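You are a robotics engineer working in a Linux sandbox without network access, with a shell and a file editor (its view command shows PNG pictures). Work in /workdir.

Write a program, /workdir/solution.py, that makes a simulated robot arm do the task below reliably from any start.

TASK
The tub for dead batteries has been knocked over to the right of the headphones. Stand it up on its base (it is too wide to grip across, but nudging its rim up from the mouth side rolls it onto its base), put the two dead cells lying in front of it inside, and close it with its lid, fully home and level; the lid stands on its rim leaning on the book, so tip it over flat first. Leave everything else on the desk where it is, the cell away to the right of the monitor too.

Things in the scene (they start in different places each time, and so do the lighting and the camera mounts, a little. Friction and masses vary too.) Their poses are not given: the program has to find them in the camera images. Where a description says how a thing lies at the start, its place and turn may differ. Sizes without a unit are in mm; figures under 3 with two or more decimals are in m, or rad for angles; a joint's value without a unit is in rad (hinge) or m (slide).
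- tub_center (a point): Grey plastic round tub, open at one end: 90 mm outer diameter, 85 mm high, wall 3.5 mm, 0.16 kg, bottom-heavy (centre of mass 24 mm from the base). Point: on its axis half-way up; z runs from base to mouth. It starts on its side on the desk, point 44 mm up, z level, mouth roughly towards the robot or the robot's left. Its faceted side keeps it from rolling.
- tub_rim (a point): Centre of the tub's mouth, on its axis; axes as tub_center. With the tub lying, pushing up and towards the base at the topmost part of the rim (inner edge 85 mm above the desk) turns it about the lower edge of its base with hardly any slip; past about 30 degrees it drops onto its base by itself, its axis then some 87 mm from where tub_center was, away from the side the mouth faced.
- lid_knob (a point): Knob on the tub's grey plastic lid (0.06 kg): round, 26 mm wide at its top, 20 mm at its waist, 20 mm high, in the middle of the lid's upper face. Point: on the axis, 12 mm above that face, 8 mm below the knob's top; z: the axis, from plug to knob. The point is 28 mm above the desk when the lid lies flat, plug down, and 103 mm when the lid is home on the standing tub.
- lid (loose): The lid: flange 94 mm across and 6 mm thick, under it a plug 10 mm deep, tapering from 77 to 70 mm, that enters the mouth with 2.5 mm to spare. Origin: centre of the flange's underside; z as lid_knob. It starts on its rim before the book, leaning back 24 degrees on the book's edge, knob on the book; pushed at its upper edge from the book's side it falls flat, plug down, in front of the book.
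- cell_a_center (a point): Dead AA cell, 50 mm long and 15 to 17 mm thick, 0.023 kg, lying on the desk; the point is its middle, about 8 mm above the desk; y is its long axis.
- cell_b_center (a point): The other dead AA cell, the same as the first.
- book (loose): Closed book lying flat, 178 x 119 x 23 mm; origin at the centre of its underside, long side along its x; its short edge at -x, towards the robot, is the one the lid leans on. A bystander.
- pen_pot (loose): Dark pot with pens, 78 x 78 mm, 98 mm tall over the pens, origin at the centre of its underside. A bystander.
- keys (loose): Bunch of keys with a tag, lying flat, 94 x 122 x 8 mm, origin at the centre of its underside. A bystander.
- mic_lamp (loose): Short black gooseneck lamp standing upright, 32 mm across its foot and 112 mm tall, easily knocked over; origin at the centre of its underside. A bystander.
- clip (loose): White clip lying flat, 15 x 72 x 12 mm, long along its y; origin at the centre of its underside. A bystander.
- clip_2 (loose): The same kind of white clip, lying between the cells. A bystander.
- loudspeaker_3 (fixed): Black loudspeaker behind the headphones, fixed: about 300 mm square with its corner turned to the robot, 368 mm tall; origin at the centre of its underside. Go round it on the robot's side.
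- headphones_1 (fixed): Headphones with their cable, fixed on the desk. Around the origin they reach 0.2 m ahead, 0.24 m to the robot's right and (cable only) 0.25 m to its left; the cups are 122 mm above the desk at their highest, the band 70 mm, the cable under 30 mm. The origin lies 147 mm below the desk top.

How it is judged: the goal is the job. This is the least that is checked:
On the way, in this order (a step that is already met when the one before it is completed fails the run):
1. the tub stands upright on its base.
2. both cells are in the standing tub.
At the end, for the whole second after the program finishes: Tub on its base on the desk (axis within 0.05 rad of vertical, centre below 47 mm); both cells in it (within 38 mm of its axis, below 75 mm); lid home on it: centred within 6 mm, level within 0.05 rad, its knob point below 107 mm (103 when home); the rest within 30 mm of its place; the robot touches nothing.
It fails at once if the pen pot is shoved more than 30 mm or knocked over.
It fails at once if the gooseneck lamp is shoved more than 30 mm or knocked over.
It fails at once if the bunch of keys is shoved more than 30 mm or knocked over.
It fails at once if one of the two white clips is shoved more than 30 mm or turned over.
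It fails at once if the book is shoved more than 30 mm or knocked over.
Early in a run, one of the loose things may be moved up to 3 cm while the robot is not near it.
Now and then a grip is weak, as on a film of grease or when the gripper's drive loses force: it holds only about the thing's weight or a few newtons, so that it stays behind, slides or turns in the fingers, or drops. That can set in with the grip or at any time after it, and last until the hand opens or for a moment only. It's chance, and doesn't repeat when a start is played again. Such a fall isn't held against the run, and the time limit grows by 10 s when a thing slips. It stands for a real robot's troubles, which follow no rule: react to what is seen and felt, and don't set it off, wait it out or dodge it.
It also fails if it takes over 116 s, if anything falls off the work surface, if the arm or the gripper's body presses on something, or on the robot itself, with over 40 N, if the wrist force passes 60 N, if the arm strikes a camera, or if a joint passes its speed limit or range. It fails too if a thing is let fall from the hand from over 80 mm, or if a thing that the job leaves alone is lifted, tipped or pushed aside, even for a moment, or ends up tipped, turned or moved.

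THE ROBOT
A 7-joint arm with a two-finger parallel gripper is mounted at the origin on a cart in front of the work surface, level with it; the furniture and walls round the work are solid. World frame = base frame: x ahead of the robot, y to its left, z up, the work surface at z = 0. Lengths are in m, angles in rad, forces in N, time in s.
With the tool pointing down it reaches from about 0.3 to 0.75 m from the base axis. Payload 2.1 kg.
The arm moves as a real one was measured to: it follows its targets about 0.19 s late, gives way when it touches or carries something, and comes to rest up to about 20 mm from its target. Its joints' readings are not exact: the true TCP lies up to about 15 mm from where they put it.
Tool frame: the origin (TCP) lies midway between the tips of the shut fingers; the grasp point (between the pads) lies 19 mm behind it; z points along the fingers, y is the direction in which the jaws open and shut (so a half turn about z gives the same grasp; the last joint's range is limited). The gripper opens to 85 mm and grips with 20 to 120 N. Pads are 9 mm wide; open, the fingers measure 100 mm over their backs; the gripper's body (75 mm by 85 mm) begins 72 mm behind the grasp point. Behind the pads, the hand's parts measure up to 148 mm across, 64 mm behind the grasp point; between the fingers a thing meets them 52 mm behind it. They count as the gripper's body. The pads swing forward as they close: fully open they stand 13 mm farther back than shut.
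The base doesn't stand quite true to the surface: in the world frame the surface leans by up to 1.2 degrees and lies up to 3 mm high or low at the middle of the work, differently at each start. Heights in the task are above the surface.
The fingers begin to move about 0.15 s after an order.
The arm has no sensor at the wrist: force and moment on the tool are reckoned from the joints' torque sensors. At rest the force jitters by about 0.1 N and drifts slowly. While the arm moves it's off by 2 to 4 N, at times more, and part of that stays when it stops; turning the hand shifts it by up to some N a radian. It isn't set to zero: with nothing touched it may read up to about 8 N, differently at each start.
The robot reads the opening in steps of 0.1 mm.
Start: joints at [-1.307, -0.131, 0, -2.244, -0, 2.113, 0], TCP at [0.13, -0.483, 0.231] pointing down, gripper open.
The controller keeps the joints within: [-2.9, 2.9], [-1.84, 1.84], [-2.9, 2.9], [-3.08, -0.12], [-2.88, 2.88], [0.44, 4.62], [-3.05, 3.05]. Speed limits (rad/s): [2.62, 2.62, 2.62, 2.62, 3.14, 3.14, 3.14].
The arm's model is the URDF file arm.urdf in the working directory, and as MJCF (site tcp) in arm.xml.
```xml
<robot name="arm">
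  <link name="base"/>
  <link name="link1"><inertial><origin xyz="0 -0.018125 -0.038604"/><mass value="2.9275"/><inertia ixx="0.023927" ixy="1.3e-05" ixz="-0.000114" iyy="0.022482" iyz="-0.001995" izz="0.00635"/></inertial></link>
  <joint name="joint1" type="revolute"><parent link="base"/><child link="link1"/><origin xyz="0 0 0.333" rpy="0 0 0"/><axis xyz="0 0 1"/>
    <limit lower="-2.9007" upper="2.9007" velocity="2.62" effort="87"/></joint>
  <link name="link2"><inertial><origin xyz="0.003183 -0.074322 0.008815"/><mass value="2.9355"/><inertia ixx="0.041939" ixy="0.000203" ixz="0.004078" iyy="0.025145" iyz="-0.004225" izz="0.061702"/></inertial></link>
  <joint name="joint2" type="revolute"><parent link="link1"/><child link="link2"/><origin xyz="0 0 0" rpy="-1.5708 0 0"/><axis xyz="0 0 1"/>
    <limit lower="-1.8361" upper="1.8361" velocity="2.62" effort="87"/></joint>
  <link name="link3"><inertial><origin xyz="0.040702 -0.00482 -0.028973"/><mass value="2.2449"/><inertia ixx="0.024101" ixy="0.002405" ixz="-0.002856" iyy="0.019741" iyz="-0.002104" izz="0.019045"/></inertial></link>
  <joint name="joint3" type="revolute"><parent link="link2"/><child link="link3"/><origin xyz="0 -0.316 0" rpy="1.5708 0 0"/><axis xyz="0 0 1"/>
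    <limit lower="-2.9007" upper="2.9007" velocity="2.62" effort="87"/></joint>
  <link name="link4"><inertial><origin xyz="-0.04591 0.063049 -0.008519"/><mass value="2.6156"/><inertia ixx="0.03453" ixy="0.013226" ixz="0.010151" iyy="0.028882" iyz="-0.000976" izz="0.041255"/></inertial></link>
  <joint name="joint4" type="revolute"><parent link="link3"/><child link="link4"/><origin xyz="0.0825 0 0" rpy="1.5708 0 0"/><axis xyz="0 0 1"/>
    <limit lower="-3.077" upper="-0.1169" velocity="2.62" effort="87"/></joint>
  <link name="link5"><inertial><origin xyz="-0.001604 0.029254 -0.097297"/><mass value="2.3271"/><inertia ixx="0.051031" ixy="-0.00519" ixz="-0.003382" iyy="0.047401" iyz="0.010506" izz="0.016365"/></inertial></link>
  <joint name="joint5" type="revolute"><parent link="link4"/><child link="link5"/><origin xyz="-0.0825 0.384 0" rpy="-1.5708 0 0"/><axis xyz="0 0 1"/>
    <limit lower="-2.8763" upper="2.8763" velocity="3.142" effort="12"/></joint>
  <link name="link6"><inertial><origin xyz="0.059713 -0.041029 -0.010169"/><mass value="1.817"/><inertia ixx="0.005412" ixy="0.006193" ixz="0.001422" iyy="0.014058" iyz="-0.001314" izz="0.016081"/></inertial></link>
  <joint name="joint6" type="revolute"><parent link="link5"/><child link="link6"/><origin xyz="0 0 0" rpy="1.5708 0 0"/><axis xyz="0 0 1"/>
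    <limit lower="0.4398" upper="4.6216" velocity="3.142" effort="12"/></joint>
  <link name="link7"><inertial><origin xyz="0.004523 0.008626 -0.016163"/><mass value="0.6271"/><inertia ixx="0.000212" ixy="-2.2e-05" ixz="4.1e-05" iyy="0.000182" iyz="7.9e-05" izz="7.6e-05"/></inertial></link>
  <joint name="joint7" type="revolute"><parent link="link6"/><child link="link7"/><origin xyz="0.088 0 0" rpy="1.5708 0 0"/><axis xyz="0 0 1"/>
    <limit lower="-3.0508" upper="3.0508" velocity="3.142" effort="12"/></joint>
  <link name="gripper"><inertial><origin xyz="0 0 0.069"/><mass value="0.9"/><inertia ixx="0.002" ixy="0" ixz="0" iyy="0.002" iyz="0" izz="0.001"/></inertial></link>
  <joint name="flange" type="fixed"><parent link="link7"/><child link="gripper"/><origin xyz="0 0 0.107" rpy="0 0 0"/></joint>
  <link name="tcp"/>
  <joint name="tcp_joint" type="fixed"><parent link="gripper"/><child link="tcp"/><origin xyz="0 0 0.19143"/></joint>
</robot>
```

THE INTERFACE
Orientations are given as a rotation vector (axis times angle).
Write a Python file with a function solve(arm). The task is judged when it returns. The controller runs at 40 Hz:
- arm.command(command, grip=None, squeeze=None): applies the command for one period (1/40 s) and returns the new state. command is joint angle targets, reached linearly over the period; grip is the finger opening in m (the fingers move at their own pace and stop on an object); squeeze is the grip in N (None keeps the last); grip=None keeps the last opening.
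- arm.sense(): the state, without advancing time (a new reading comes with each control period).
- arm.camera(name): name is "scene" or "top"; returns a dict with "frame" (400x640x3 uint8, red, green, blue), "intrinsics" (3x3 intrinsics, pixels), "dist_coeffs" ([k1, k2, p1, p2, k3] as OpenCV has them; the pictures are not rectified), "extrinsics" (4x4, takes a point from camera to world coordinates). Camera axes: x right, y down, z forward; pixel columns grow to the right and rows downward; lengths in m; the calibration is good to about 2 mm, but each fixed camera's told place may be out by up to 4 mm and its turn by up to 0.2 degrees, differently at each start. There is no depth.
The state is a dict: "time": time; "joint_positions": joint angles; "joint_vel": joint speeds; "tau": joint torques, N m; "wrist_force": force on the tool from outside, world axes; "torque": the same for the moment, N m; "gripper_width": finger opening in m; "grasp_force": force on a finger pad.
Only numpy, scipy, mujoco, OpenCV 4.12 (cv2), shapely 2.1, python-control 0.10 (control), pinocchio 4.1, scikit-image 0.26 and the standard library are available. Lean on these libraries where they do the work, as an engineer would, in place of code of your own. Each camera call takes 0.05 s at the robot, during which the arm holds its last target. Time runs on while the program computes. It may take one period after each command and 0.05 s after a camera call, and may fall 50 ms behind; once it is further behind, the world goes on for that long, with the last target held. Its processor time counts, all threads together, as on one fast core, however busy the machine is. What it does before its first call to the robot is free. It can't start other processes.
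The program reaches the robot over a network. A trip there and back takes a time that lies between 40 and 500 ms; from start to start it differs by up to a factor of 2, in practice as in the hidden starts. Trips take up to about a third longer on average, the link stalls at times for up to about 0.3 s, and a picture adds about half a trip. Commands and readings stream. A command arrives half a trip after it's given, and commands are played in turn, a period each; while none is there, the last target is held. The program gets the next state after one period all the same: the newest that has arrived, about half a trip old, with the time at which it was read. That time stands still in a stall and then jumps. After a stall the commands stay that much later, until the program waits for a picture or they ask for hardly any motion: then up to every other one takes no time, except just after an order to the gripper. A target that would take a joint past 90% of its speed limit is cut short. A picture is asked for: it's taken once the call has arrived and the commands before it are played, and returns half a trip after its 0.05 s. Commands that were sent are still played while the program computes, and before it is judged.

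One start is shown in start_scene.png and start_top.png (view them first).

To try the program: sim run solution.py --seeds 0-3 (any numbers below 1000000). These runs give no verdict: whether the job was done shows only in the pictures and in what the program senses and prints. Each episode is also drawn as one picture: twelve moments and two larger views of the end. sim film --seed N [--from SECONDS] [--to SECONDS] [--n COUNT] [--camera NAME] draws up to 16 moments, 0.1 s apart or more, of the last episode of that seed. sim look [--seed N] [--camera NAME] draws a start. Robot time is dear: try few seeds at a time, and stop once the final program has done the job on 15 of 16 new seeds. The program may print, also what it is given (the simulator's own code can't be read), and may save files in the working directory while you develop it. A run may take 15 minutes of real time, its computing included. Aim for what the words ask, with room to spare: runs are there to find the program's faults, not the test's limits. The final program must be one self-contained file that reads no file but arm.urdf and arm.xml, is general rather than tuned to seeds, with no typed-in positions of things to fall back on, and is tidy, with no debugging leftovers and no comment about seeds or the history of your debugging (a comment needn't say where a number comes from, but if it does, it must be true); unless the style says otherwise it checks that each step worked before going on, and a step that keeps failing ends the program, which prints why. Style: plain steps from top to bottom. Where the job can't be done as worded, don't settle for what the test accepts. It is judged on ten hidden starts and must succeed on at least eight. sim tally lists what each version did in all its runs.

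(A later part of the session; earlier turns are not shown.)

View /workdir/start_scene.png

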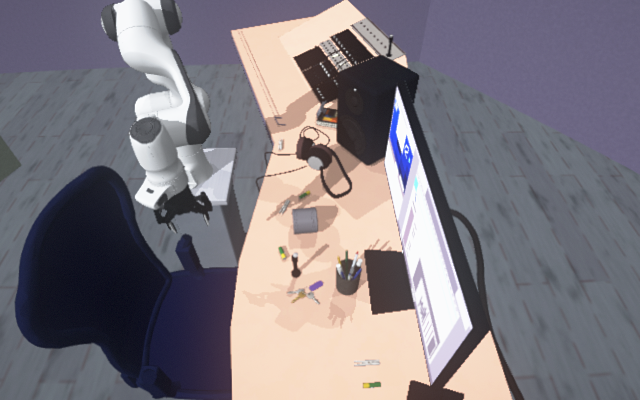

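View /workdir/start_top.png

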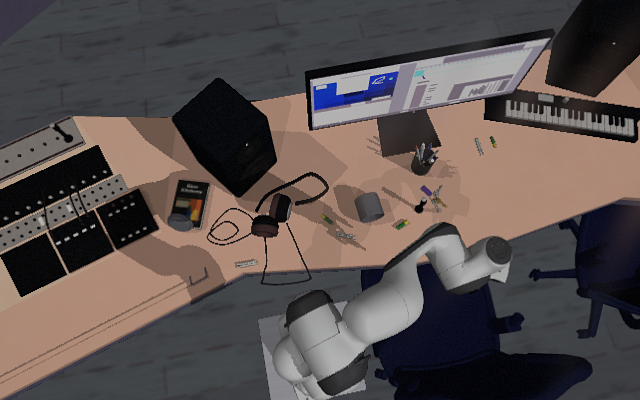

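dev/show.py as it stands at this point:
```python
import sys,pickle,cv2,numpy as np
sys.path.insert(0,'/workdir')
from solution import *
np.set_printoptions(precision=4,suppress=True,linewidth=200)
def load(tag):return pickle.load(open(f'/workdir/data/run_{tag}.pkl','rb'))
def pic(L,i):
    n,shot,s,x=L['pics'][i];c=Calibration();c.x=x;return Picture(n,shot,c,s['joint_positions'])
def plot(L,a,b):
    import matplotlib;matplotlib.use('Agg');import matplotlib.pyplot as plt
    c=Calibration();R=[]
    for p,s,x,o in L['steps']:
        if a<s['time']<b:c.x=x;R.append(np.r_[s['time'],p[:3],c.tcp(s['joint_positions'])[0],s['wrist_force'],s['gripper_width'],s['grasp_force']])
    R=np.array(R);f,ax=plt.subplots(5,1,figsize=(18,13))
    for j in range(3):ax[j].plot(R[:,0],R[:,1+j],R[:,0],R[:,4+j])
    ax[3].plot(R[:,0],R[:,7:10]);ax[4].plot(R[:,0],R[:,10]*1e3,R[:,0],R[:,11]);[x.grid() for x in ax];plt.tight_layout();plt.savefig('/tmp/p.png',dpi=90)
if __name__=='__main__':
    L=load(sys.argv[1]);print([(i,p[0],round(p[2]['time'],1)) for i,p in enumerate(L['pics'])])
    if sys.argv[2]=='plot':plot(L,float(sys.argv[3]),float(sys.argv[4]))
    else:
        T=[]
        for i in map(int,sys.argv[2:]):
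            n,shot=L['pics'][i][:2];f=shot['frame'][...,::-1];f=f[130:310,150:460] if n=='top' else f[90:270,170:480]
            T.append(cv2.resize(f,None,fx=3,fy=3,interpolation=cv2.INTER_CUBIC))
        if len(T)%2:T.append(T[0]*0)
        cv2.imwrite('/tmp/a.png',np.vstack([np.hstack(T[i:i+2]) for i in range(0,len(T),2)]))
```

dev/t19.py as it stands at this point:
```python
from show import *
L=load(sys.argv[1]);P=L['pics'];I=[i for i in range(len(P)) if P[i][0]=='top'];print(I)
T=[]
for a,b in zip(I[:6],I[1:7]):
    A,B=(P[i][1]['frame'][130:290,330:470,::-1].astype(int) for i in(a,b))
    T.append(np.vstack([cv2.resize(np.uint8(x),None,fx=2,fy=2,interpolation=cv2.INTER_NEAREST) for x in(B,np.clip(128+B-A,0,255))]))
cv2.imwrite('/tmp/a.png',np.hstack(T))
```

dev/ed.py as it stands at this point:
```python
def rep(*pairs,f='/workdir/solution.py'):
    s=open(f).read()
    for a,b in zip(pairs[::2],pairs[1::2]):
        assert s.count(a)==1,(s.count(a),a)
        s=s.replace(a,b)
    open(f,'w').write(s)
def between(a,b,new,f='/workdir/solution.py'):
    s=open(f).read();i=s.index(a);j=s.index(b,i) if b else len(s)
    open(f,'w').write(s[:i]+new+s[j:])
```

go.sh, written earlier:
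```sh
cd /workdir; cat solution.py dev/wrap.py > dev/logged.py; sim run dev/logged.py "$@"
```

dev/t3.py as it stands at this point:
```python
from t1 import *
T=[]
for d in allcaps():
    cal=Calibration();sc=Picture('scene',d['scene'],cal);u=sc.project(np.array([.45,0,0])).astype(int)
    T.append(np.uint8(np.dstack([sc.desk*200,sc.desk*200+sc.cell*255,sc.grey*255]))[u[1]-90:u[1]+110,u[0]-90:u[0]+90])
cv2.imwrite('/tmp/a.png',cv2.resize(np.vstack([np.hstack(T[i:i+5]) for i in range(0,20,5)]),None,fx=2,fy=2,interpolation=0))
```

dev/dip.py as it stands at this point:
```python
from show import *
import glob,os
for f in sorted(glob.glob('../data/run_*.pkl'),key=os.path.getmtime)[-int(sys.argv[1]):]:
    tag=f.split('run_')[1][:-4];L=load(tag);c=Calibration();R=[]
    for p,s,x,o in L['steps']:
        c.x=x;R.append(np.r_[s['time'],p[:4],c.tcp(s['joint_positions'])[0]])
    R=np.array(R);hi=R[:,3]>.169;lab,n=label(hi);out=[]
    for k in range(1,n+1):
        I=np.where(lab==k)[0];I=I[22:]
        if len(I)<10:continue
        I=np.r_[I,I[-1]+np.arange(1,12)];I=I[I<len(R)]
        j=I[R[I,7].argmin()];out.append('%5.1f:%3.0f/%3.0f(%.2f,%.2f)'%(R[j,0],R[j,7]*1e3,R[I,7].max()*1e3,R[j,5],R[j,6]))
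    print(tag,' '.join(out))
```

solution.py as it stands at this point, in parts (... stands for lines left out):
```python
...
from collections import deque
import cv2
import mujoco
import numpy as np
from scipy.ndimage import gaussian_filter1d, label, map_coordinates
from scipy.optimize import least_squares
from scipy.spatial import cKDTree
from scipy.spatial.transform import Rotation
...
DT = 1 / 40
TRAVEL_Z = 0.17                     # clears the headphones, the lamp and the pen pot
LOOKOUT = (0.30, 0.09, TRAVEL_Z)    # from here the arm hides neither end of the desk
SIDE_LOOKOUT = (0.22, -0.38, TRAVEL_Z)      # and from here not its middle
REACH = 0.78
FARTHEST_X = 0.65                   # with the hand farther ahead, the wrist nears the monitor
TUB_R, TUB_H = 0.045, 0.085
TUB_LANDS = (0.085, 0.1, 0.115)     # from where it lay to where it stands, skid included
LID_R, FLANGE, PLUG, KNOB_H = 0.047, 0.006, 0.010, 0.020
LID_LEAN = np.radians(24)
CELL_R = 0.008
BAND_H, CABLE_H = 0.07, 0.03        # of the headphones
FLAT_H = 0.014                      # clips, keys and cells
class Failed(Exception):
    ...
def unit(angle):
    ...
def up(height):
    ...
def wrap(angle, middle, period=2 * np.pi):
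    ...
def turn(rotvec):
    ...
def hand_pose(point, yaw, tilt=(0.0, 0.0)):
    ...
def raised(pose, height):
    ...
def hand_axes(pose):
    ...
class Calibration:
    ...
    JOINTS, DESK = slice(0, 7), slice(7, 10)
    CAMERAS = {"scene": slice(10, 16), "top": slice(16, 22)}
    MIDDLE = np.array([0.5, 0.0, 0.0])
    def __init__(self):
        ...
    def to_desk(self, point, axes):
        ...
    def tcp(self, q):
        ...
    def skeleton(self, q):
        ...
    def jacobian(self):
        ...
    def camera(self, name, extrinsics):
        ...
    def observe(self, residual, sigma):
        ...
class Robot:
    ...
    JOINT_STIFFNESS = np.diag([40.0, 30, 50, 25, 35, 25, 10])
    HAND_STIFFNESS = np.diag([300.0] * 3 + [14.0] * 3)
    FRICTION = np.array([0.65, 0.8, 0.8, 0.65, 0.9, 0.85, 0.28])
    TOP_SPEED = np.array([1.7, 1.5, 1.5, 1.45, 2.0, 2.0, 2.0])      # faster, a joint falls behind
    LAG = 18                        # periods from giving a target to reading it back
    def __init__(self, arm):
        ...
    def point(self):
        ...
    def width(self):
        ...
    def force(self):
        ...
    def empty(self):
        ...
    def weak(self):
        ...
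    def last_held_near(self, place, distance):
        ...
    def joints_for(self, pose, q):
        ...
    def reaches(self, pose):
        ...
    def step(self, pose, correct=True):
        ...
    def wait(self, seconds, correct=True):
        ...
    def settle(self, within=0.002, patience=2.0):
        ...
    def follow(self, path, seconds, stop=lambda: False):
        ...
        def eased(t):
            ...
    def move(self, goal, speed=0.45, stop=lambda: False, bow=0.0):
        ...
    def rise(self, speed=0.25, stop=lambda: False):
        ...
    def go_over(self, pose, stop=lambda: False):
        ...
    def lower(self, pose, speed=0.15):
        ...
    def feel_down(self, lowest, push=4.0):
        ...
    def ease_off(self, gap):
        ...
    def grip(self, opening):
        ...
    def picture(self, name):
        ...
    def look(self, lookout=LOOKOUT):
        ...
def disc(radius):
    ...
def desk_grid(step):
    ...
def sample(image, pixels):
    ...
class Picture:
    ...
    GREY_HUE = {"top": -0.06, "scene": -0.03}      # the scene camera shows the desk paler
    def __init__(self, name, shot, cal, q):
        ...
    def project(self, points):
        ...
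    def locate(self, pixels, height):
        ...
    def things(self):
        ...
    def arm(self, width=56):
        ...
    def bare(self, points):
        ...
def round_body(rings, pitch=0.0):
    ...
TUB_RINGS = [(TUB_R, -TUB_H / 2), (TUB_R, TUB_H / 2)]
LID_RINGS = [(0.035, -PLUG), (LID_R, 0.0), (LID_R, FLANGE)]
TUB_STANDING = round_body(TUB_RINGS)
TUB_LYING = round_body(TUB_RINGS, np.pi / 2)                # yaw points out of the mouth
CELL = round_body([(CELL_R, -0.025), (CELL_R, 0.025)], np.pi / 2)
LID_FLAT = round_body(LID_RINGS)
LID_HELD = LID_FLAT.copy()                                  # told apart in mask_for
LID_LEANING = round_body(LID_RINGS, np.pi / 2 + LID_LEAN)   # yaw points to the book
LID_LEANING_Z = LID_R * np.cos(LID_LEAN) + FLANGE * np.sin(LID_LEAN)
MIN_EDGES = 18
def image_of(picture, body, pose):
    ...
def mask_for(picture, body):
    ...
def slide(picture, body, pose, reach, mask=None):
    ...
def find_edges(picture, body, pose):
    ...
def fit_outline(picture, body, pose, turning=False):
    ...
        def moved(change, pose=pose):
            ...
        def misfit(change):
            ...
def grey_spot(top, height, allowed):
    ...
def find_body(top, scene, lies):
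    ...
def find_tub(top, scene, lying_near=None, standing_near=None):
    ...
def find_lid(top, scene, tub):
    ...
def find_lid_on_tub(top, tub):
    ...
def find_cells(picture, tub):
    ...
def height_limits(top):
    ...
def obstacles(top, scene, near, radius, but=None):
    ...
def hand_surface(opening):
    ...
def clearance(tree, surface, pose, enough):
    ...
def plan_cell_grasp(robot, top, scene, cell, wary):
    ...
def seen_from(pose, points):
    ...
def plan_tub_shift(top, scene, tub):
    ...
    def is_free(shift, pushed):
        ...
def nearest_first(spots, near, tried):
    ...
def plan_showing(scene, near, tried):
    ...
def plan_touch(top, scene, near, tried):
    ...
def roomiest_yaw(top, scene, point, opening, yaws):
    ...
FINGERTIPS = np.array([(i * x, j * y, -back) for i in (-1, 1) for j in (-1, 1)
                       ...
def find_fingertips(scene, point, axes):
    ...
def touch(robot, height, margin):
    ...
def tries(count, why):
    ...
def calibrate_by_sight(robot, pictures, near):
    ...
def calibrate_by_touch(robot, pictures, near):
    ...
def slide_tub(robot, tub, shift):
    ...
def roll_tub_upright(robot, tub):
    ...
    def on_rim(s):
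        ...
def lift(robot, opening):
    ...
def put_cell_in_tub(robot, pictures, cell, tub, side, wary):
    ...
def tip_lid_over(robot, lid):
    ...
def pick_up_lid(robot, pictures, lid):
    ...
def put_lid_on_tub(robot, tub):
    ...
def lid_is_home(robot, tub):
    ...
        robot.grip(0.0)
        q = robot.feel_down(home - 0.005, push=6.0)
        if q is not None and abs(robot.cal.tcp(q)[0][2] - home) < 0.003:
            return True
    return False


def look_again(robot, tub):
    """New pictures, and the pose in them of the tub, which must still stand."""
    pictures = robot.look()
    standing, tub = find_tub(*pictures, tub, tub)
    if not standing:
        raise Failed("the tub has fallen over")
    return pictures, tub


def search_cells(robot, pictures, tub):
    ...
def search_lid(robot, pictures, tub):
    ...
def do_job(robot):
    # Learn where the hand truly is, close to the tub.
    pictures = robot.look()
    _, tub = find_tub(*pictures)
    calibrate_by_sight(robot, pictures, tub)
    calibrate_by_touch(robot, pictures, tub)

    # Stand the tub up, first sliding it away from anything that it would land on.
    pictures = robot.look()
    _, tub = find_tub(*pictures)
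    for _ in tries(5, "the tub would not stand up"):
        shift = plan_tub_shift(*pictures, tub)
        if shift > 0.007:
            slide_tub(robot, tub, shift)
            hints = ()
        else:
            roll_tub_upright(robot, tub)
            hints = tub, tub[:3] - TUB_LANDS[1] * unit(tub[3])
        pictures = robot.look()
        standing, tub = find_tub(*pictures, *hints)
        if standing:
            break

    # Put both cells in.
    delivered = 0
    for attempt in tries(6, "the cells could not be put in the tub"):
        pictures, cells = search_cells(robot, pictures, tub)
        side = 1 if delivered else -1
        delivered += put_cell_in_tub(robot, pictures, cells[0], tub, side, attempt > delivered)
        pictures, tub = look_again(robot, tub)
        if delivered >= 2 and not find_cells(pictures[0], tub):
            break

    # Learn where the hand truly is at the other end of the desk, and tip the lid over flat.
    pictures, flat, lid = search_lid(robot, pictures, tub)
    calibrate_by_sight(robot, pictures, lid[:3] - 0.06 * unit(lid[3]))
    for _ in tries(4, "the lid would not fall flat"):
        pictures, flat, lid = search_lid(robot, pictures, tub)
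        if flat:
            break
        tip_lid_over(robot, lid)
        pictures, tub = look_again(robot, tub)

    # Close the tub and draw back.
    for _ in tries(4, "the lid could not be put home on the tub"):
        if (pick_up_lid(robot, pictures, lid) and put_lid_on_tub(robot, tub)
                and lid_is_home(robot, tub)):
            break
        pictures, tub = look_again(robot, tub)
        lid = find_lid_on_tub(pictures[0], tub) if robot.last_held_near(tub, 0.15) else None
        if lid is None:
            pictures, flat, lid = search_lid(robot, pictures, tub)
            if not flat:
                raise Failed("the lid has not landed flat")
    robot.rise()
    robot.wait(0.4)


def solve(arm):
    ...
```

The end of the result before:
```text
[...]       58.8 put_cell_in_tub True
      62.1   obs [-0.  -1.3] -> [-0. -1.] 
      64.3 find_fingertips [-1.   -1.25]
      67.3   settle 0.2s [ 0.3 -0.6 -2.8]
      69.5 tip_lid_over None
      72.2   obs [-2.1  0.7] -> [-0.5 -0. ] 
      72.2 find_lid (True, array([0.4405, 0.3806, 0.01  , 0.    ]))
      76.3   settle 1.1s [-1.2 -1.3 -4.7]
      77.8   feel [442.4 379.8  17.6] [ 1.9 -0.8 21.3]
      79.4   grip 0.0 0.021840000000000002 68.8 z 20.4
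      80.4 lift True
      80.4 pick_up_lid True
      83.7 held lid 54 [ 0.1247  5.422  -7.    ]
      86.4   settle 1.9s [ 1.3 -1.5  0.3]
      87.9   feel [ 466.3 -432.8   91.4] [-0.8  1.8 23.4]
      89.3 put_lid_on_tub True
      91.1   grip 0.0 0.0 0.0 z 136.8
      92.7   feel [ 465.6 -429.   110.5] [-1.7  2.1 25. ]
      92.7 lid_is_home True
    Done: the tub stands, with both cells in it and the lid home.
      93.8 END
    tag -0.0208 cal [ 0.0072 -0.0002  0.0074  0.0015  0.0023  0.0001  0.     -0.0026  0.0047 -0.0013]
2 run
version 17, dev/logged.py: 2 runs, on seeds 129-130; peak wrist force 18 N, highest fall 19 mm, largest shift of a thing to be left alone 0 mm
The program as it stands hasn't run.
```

```bash
cd /workdir; mkdir -p data/look; (cat solution.py; cat <<'EOF'

import pickle
def solve(arm):
    r=Robot(arm);r.go_over(hand_pose(LOOKOUT,np.clip(r.pose[3],-2,.5)));r.wait(.15)
    d=dict(top=arm.camera('top'),scene=arm.camera('scene'),s=arm.sense());tag='%.5f'%d['top']['extrinsics'][0][3]
    pickle.dump(d,open(f'/workdir/data/look/{tag}.pkl','wb'));print('tag',tag)
EOF
) > dev/look.py; sim run dev/look.py --seeds 200-231 | grep "^seed.*ran\|tag" | paste - - | awk '{print $2,$NF}' | tr -d : > data/look/index.txt; cd dev; cat > t21.py <<'EOF'
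from show import *
import time
T=[]
for line in open('../data/look/index.txt'):
    seed,tag=line.split();d=pickle.load(open(f'../data/look/{tag}.pkl','rb'));cal=Calibration();q=d['s']['joint_positions']
    t,s=Picture('top',d['top'],cal,q),Picture('scene',d['scene'],cal,q);r=Robot.__new__(Robot);r.cal=cal;r.q=np.array(q)
    im=cv2.resize(d['top']['frame'][140:310,110:470,::-1],None,fx=1.25,fy=1.25,interpolation=cv2.INTER_CUBIC)
    def draw(P,c):cv2.polylines(im,[cv2.convexHull(np.int32((P-[110,140]+.5)*1.25))],True,c)
    try:
        st,tub=find_tub(t,s);print(seed,st,np.round(tub[[0,1,3]],2),end=' ');draw(image_of(t,TUB_LYING,tub),(0,0,255))
        plan_showing(s,tub,[]);plan_touch(t,s,tub,[]);sh=plan_tub_shift(t,s,tub);print('shift %.3f'%sh,end=' ')
        land=np.r_[tub[:2],0]+(sh-.11)*unit(tub[3]);draw(t.project(round_body([(.045,0)])+land),(0,255,0))
        pts=obstacles(t,s,tub,.26,TUB_LYING).data;print('room %3.0f'%((np.linalg.norm(pts[pts[:,2]<.022,:2]-land[:2],axis=1).min()-.045)*1e3),'x %.2f'%land[0],end=' ')
        C=find_cells(t,tub);print('cells',len(C),end=' ')
        for c in C:
            draw(image_of(t,CELL,c),(255,0,0))
            try:p,o=plan_cell_grasp(r,t,s,c,0);print('[%s%.3f %2.0f]'%('H' if sample(t.arm(100),t.project(c[None,:3]))[0]>.5 else '',o,1e3*clearance(obstacles(t,s,c,.12,CELL),hand_surface(o),p,.03)),end=' ')
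            except Failed as e:print('[NO ROOM]',end=' ')
        fl,lid=find_lid(t,s,tub);print('lid',fl,None if lid is None else np.round(lid[[0,1,3]],2),end=' ');draw(image_of(t,LID_LEANING,lid),(0,0,255));plan_showing(s,lid[:3]-.06*unit(lid[3]),[])
    except Exception as e:print('FAIL',repr(e),end='')
    print();cv2.putText(im,seed,(4,16),0,.6,(0,0,255),2);T.append(im)
cv2.imwrite('/tmp/a.png',np.vstack([np.hstack(T[i:i+4]) for i in range(0,32,4)]))
EOF
python t21.py
```

View /tmp/a.png

```text
200 False [ 0.46 -0.26  2.16] shift 0.000 room  51 x 0.52 cells 2 [0.042 30] [0.042 30] lid False [ 0.53  0.37 -0.24] 
201 False [ 0.46 -0.27  2.65] shift 0.000 room  96 x 0.55 cells 2 [0.042 14] [0.042 25] lid False [ 0.52  0.38 -0.21] 
202 False [ 0.41 -0.22  2.88] shift 0.000 room  36 x 0.52 cells 2 [0.042 20] [0.042 16] lid False [ 0.53  0.35 -0.04] 
203 False [ 0.54 -0.4   2.07] shift 0.100 room  28 x 0.54 cells 2 [0.034 14] [0.042 22] lid False [ 0.52  0.39 -0.32] 
204 False [ 0.52 -0.27  2.33] shift 0.000 room  52 x 0.59 cells 2 [0.042 23] [0.042 20] lid False [ 0.48  0.37 -0.2 ] 
205 False [ 0.46 -0.42  1.88] shift 0.095 room  24 x 0.47 cells 2 [0.042 21] [0.042 30] lid False [ 0.52  0.38 -0.41] 
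206 False [ 0.47 -0.3   2.18] shift 0.000 room  59 x 0.53 cells 2 [0.042 30] [0.042 18] lid False [ 0.52  0.37 -0.21] 
207 False [ 0.4  -0.31  2.71] shift 0.000 room  86 x 0.50 cells 2 [0.042 30] [0.042 16] lid False [ 0.54  0.39 -0.26] 
208 False [ 0.49 -0.34  2.54] shift 0.000 room  11 x 0.58 cells 2 [0.042 18] [0.042 30] lid False [ 0.53  0.38 -0.28] 
209 False [ 0.51 -0.34  1.84] shift 0.015 room  25 x 0.54 cells 2 [0.042 20] [0.042 30] lid False [ 0.44  0.38 -0.17] 
210 False [ 0.52 -0.29  2.88] shift 0.000 room  63 x 0.62 cells 2 [0.042 18] [0.042 21] lid False [ 0.48  0.37 -0.13] 
211 False [ 0.44 -0.37  2.7 ] shift 0.000 room  31 x 0.54 cells 2 [0.042 30] [0.042 30] lid False [ 0.49  0.39 -0.17] 
212 False [ 0.47 -0.25  3.22] shift 0.000 room  18 x 0.58 cells 2 [0.042 16] [0.042 15] lid False [ 0.53  0.36 -0.14] 
213 False [ 0.49 -0.28  2.39] shift 0.000 room  65 x 0.57 cells 2 [0.042  8] [0.042 16] lid False [ 0.49  0.38 -0.21] 
214 False [ 0.41 -0.29  3.24] shift 0.000 room  66 x 0.52 cells 2 [0.042 30] [0.042 26] lid False [ 0.53  0.37 -0.23] 
215 False [ 0.58 -0.29  3.36] shift 0.040 room  69 x 0.65 cells 2 [0.042 30] [0.042 30] lid False [ 0.49  0.38 -0.28] 
216 False [ 0.52 -0.33  2.79] shift 0.015 room  24 x 0.61 cells 2 [0.042 30] [0.042 30] lid False [ 0.51  0.39 -0.18] 
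217 False [ 0.49 -0.31  2.63] shift 0.000 room  46 x 0.59 cells 2 [0.042 30] [0.042 16] lid False [ 0.49  0.38 -0.13] 
218 False [ 0.5  -0.39  2.52] shift 0.070 room  24 x 0.53 cells 2 [0.042 17] [0.042 30] lid False [ 0.49  0.38 -0.26] 
219 False [ 0.57 -0.35  3.38] shift 0.040 room  33 x 0.64 cells 2 [0.042 30] [0.042 30] lid False [ 0.53  0.37 -0.35] 
220 False [ 0.54 -0.4   3.25] shift 0.055 room  28 x 0.59 cells 2 [0.042 30] [0.042 30] lid False [ 0.49  0.37 -0.18] 
221 False [ 0.5  -0.32  2.72] shift 0.000 room  38 x 0.60 cells 2 [0.042 17] [0.042 30] lid False [ 0.54  0.38 -0.23] 
222 False [ 0.39 -0.34  3.04] shift 0.000 room  86 x 0.49 cells 2 [0.042 28] [0.042 10] lid False [ 0.52  0.36 -0.22] 
223 False [ 0.5  -0.4   2.29] shift 0.095 room  28 x 0.51 cells 2 [0.042 16] [0.042 15] lid False [ 0.52  0.37 -0.14] 
224 False [ 0.47 -0.35  2.09] shift 0.050 room  27 x 0.50 cells 2 [0.042 29] [0.042 30] lid False [ 0.51  0.37 -0.07] 
225 False [ 0.45 -0.21  3.14] shift 0.065 room  28 x 0.50 cells 2 [0.042 17] [0.042 17] lid False [ 0.49  0.37 -0.32] 
226 False [ 0.45 -0.31  2.95] shift 0.000 room  59 x 0.55 cells 2 [0.042 26] [0.042 15] lid False [ 0.52  0.37 -0.22] 
227 False [ 0.52 -0.39  2.06] shift 0.085 room  28 x 0.53 cells 2 [H0.042  9] [0.042 30] lid False [ 0.52  0.36 -0.16] 
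228 False [ 0.45 -0.37  2.09] shift 0.030 room  26 x 0.49 cells 2 [0.042 14] [0.042 30] lid False [ 0.54  0.37 -0.16] 
229 False [ 0.54 -0.31  2.12] shift 0.000 room  20 x 0.60 cells 2 [0.042 15] [0.042 16] lid False [ 0.51  0.38 -0.16] 
230 False [ 0.58 -0.27  2.41] shift 0.020 room  41 x 0.64 cells 2 [0.034  3] [0.042 20] lid False [ 0.46  0.38 -0.12] 
231 False [ 0.5  -0.38  2.43] shift 0.020 room  24 x 0.57 cells 2 [0.042 27] [0.042 30] lid False [ 0.51  0.37 -0.25]
```

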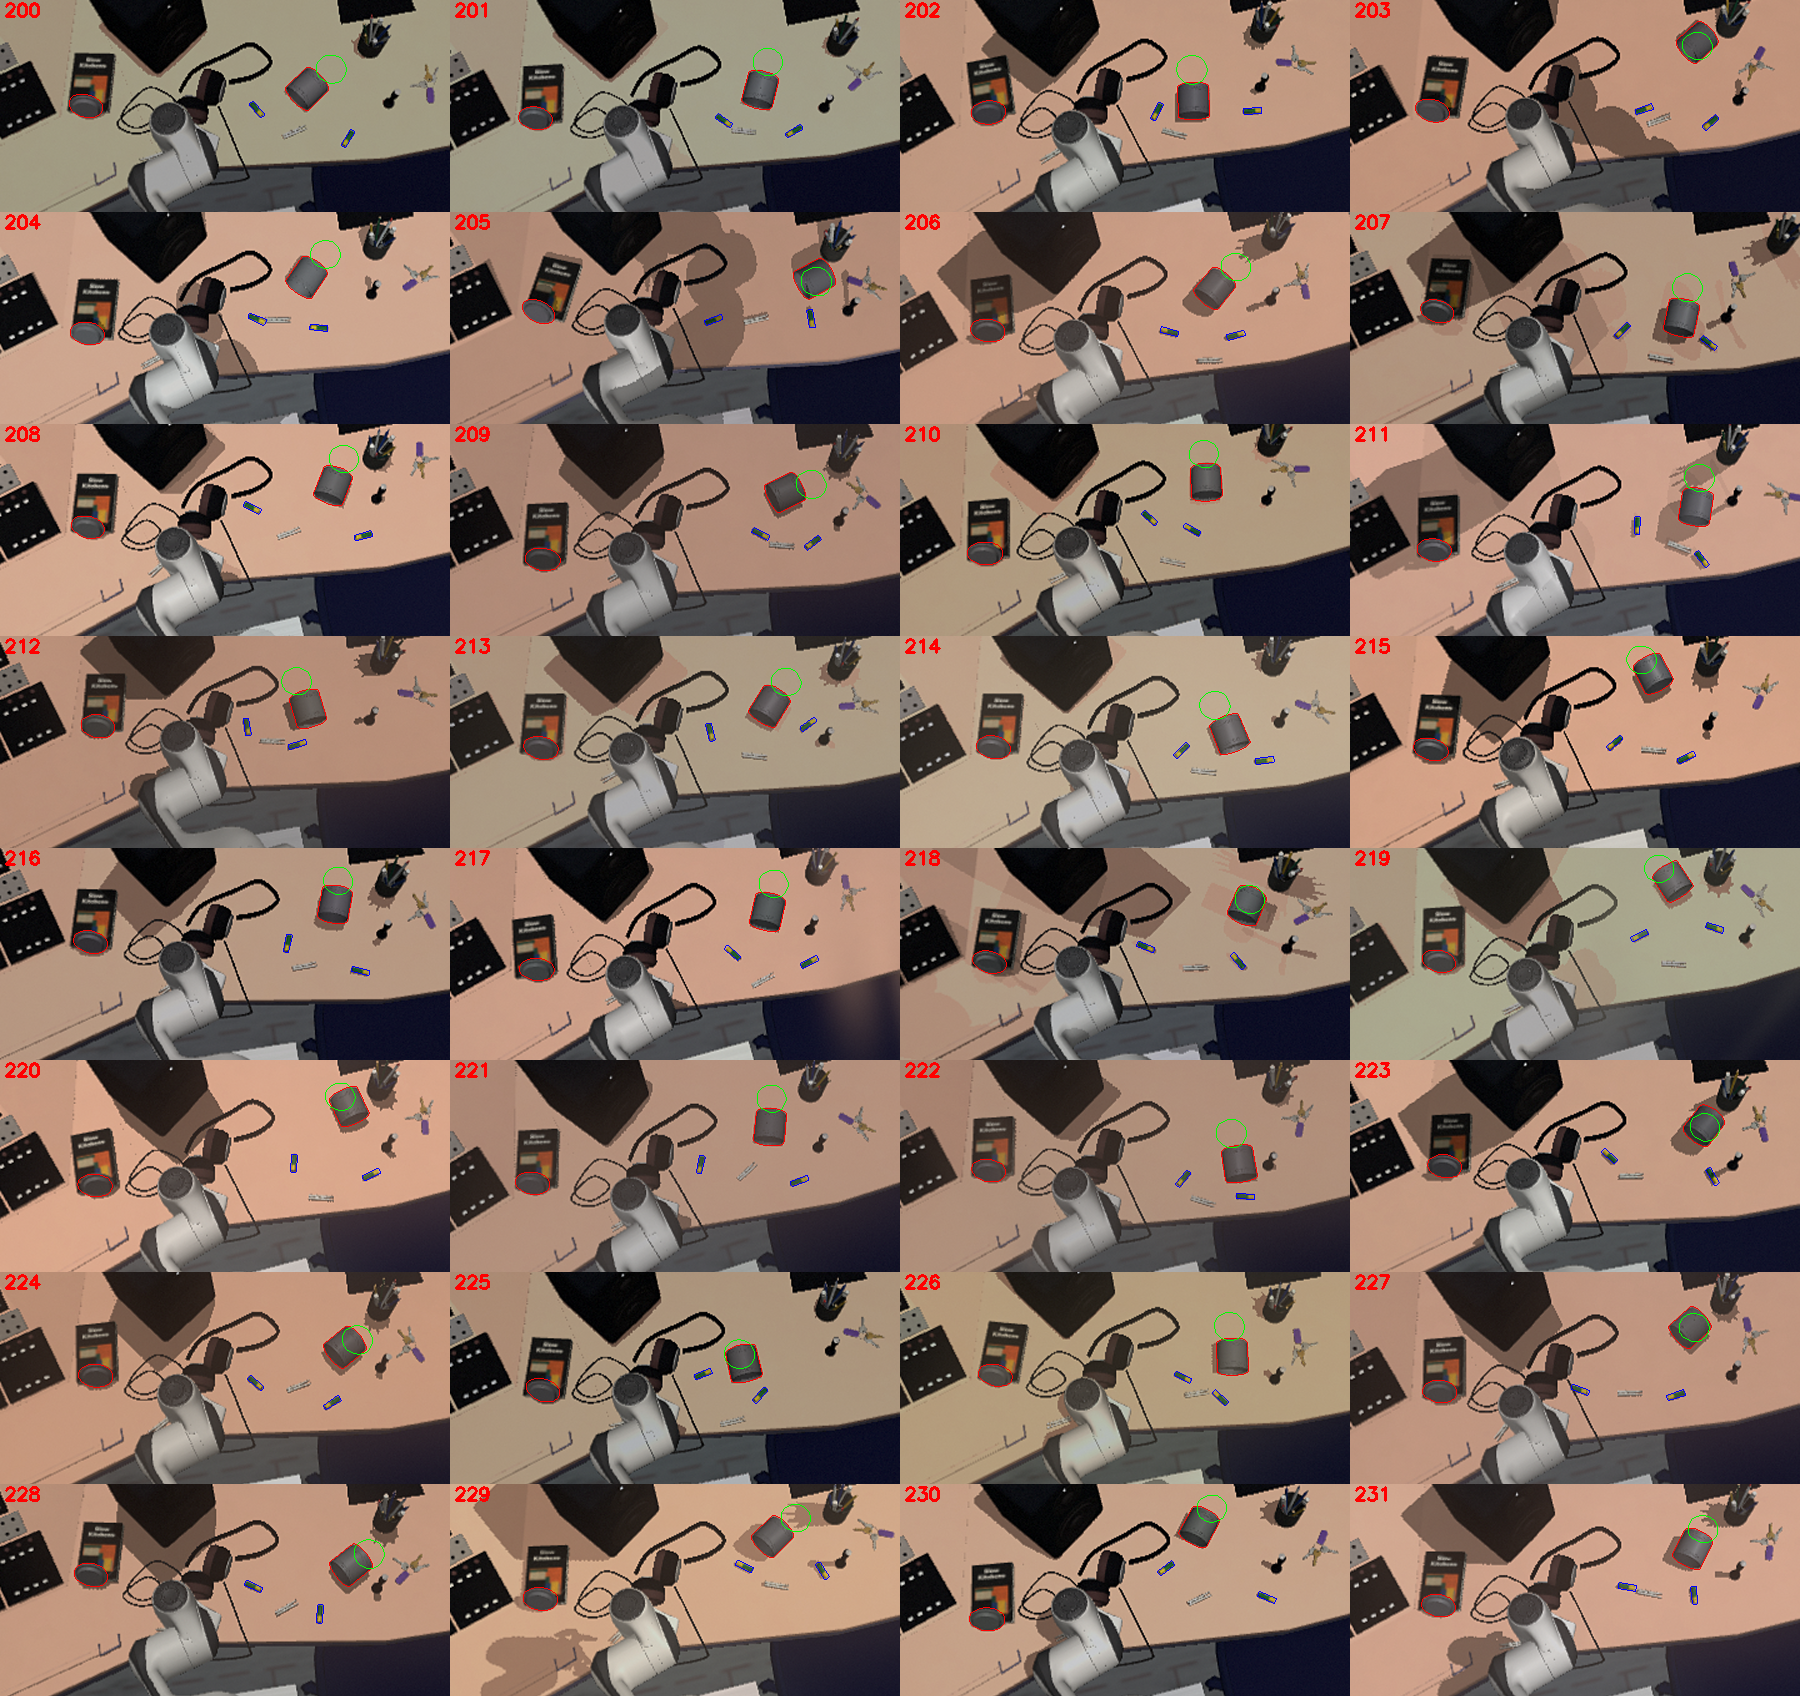

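```bash
cd /workdir; sim run solution.py --seeds 203,205,225,227 | grep -v "drawn\|printed"; sim tally | tail -1
```

```text
seed 203: ran (49.65 s, 0.98 s of it while the program computed)
  peaks (forces smoothed over 0.04 s; joint_speed as a share of its limit): {'wrist_N': 16.43, 'joint_speed': 0.66}
    Stopped: the tub would not stand up.
seed 205: ran (88.78 s, 0.96 s of it while the program computed)
  peaks (forces smoothed over 0.04 s; joint_speed as a share of its limit): {'wrist_N': 15.98, 'joint_speed': 0.66}
    Done: the tub stands, with both cells in it and the lid home.
seed 225: ran (83.99 s, 0.97 s of it while the program computed)
  peaks (forces smoothed over 0.04 s; joint_speed as a share of its limit): {'wrist_N': 16.93, 'joint_speed': 0.66}
    Done: the tub stands, with both cells in it and the lid home.
seed 227: ran (88.88 s, 1.21 s of it while the program computed)
  peaks (forces smoothed over 0.04 s; joint_speed as a share of its limit): {'wrist_N': 24.0, 'joint_speed': 0.66}
    Done: the tub stands, with both cells in it and the lid home.
4 run
version 19, solution.py as it stands: 4 runs, on seeds 203,205,225,227; peak wrist force 24 N, highest fall 24 mm, largest shift of a thing to be left alone 0 mm
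```

```bash
cd /workdir/dev; sh go.sh --seeds 203 > /tmp/o.txt; cut -c1-150 /tmp/o.txt | head -40; tag=$(grep -o "tag [-0-9.]*" /tmp/o.txt | cut -c5-); python t19.py $tag; python show.py $tag plot 12 28 > /dev/null; cd ..; sim film --seed 203 --from 15.2 --to 17 --n 4 --camera scene;  cp $(ls -t pics/part*_203.png | head -1) /tmp/f.png
```

View /tmp/a.png

View /tmp/p.png

```text
seed 203: ran (50.7 s, 1.03 s of it while the program computed)
  peaks (forces smoothed over 0.04 s; joint_speed as a share of its limit): {'wrist_N': 16.67, 'joint_speed': 0.66}
  printed:
       2.6   obs [ 9.6 -7.7] -> [ 0.4 -0.1] 
       2.6 find_tub (False, array([ 0.5397, -0.3999,  0.044 ,  2.0723]))
       2.6 plan_showing [ 0.535  -0.38    0.17   -1.5708  0.      0.    ]
       5.3 find_fingertips [ 3.75 -1.25]
       5.3   obs [-3.8  1.2] -> [-0.1 -0. ] 
       5.3 plan_touch [ 0.595 -0.305  0.    -2.2    0.     0.   ]
       8.7   feel [ 594.4 -302.5    2.7] [-0.6  2.5 14.5]
       8.7   obs [2.7] -> [0.1] 
      12.0   obs [-14.6  12.5] -> [-14.6  12.5] REJECTED
      12.0 find_tub (False, array([ 0.5203, -0.3874,  0.044 ,  2.0713]))
      12.0 find_cells [array([ 0.3843, -0.1997,  0.008 ,  1.6702]), array([ 0.2998, -0.3758,  0.008 ,  2.0413])]
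      12.0 plan_tub_shift 0.085
      14.9   settle 1.0s [-0.4 -4.4  0.5]
      16.4 slide_tub None
      19.6   obs [-14.6  12.6] -> [-14.6  12.6] REJECTED
      19.6 find_tub (False, array([ 0.5185, -0.3858,  0.044 ,  2.0643]))
      19.6 find_cells [array([ 0.3843, -0.1997,  0.008 ,  1.6702]), array([ 0.2998, -0.3758,  0.008 ,  2.0413])]
      19.6 plan_tub_shift 0.08
      22.2   settle 0.6s [-1.4 -2.  -2.3]
      23.6 slide_tub None
      26.9   obs [-14.5  12.6] -> [-14.5  12.6] REJECTED
      26.9 find_tub (False, array([ 0.517 , -0.3842,  0.044 ,  2.0705]))
      26.9 find_cells [array([ 0.3843, -0.1997,  0.008 ,  1.6702]), array([ 0.2998, -0.3758,  0.008 ,  2.0413])]
      26.9 plan_tub_shift 0.08
      29.5   settle 0.8s [-0.1 -0.3 -1.5]
      31.0 slide_tub None
      34.1   obs [-14.5  12.4] -> [-14.5  12.4] REJECTED
      34.1 find_tub (False, array([ 0.515 , -0.3826,  0.044 ,  2.0659]))
      34.1 find_cells [array([ 0.3843, -0.1997,  0.008 ,  1.6702]), array([ 0.2998, -0.3758,  0.008 ,  2.0413])]
      34.1 plan_tub_shift 0.075
      36.6   settle 0.7s [-1.7 -2.2 -3.2]
      38.0 slide_tub None
      41.1   obs [-14.5  12.4] -> [-14.5  12.4] REJECTED
      41.1 find_tub (False, array([ 0.5133, -0.381 ,  0.044 ,  2.0583]))
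      41.1 find_cells [array([ 0.3843, -0.1997,  0.008 ,  1.6702]), array([ 0.2998, -0.3758,  0.008 ,  2.0413])]
      41.1 plan_tub_shift 0.075
      43.6   settle 0.6s [-0.7 -0.5 -3.3]
[0, 3, 5, 7, 9, 11, 13, 15]
picture: /workdir/pics/part_23_203.png
```

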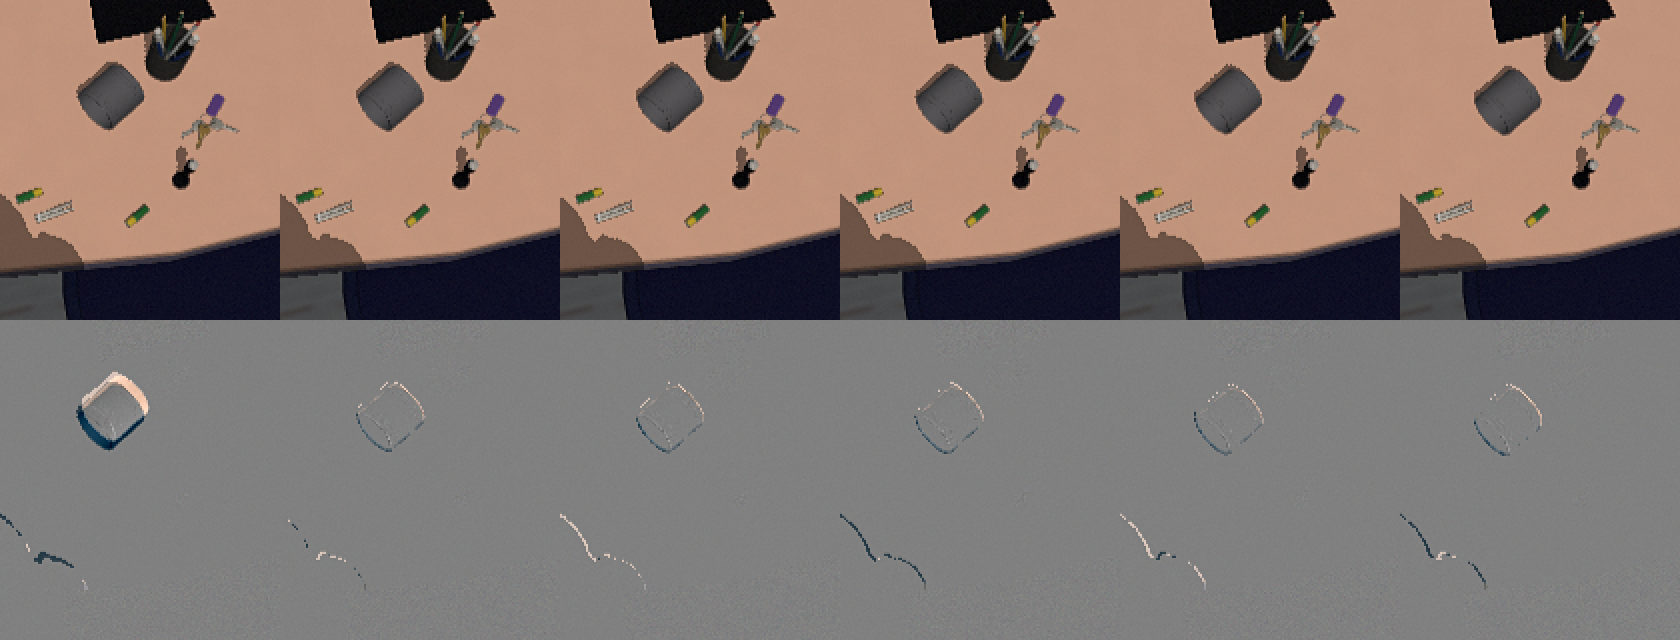

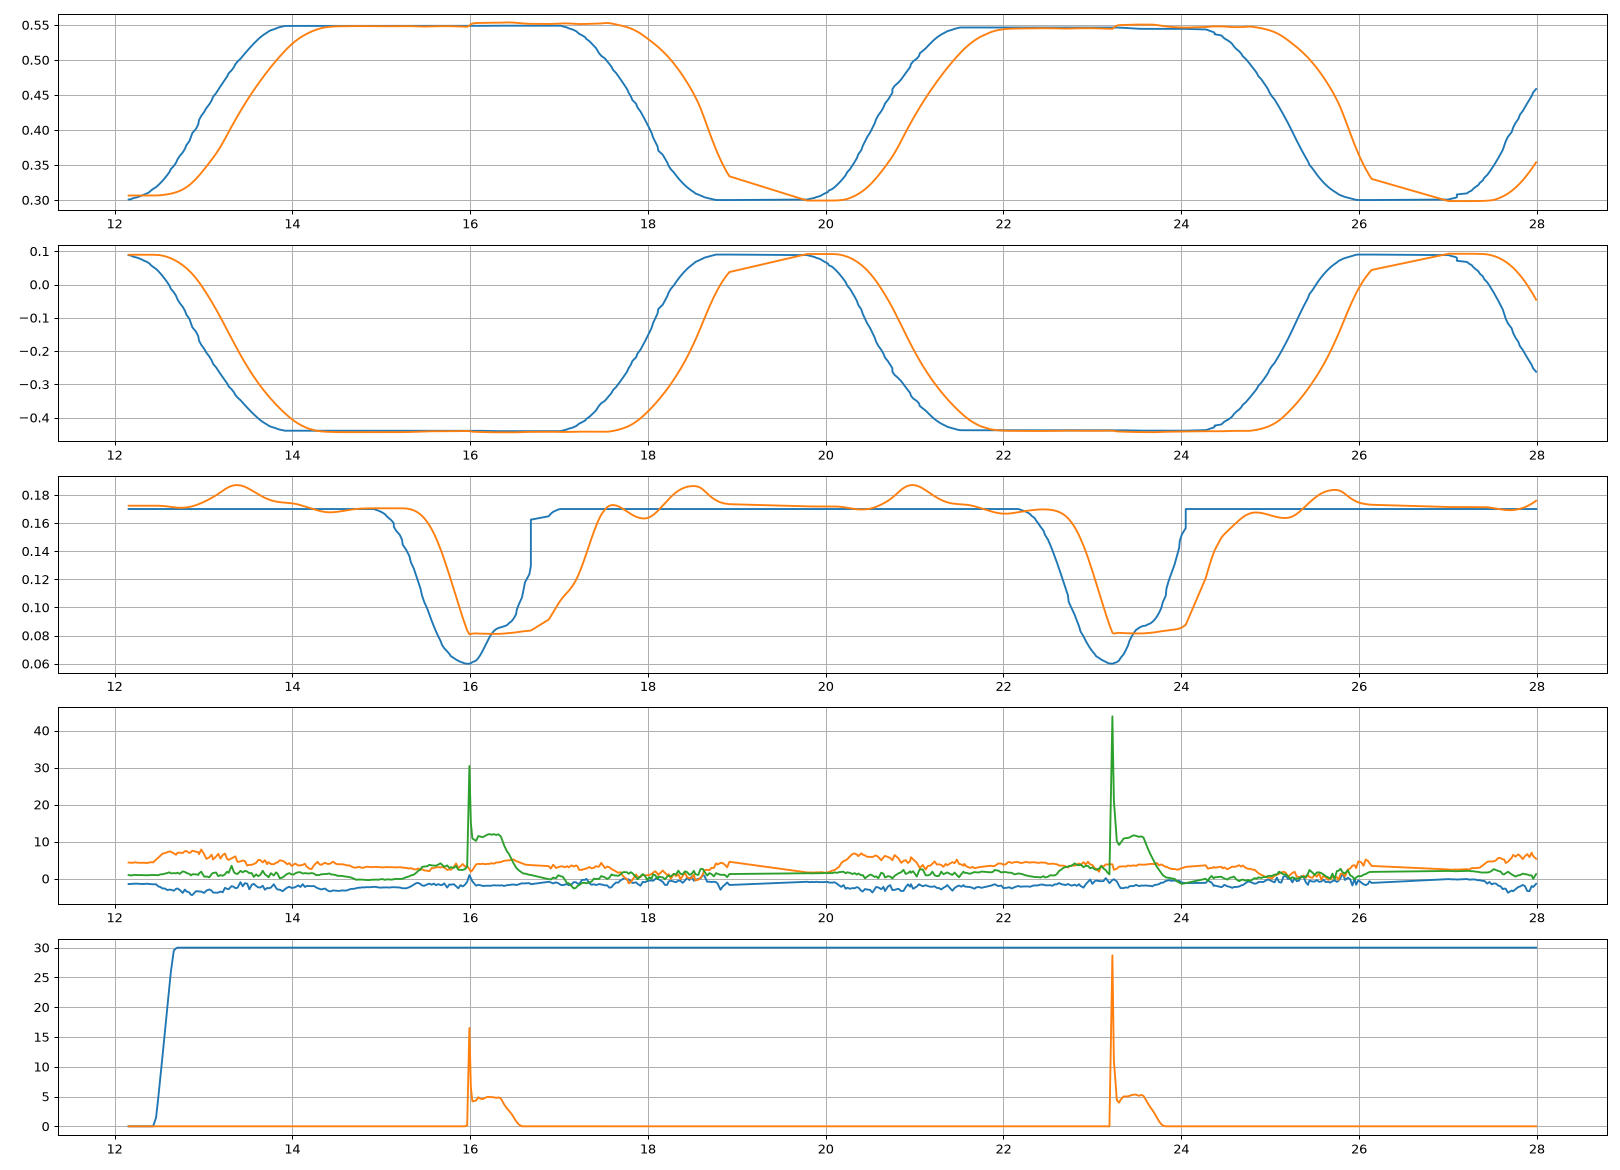

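```bash
cd /workdir/dev; python - <<'EOF'
from ed import *
rep('''def look_again(robot''','''def look_at_lying_tub(robot):
    """Pictures and the tub's pose. The cameras are aligned on it, so it must be seen at rest."""
    for _ in tries(5, "the tub does not lie still"):
        belief = robot.cal.x, robot.cal.cov
        pictures, later = robot.look(), robot.picture("top")
        _, tub = find_tub(*pictures)
        _, now = fit_outline(later, TUB_LYING, slide(later, TUB_LYING, tub, 11)[1])
        if np.linalg.norm(now - tub) < 0.0015:
            return pictures, tub
        robot.cal.x, robot.cal.cov = belief


def look_again(robot''',
'''    pictures = robot.look()
    _, tub = find_tub(*pictures)
    calibrate''','''    pictures, tub = look_at_lying_tub(robot)
    calibrate''',
'''    pictures = robot.look()
    _, tub = find_tub(*pictures)
    for _''','''    pictures, tub = look_at_lying_tub(robot)
    for _''')
EOF
cat > t22.py <<'EOF'
from show import *
import glob
D=[]
for f in glob.glob('../data/look/*.pkl'):
    d=pickle.load(open(f,'rb'));cal=Calibration();q=d['s']['joint_positions'];t,s=Picture('top',d['top'],cal,q),Picture('scene',d['scene'],cal,q)
    _,tub=find_tub(t,s);D.append(np.linalg.norm(fit_outline(t,TUB_LYING,slide(t,TUB_LYING,tub,11)[1])[1]-tub))
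print(np.sort(D).round(5)*1e3);D=[]
for f in glob.glob('../data/run_*.pkl'):
    L=load(f.split('run_')[1][:-4]);t,s,l=pic(L,0),pic(L,1),pic(L,3);s.cal=l.cal=t.cal
    _,tub=find_tub(t,s);D.append(np.linalg.norm(fit_outline(l,TUB_LYING,slide(l,TUB_LYING,tub,11)[1])[1]-tub))
print(np.sort(D).round(5)*1e3)
EOF
python t22.py; cd ..; python -m pyflakes solution.py;  awk 'length>100{print FNR": "length}' solution.py; sim run solution.py --seeds 203,230 | grep -v "drawn\|printed"; sim tally | tail -1
```

```text
[0.   0.   0.   0.   0.   0.   0.   0.   0.   0.   0.01 0.01 0.01 0.01 0.01 0.01 0.01 0.01 0.01 0.01 0.01 0.01 0.01 0.01 0.01 0.02 0.02 0.03 0.03 0.03 0.07 0.09]
[ 0.03  0.03  0.04  0.04  0.04  0.05 16.17 18.11 19.82 19.93 19.94 20.61 23.64 24.51]
seed 203: ran (91.97 s, 1.08 s of it while the program computed)
  peaks (forces smoothed over 0.04 s; joint_speed as a share of its limit): {'wrist_N': 13.55, 'joint_speed': 0.66}
    Done: the tub stands, with both cells in it and the lid home.
seed 230: ran (31.98 s, 0.71 s of it while the program computed)
  peaks (forces smoothed over 0.04 s; joint_speed as a share of its limit): {'wrist_N': 12.54, 'joint_speed': 0.65}
    Stopped: there is no room for the fingers around a cell.
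2 run
version 20, solution.py as it stands: 2 runs, on seeds 203,230; peak wrist force 14 N, highest fall 21 mm, largest shift of a thing to be left alone 0 mm
```

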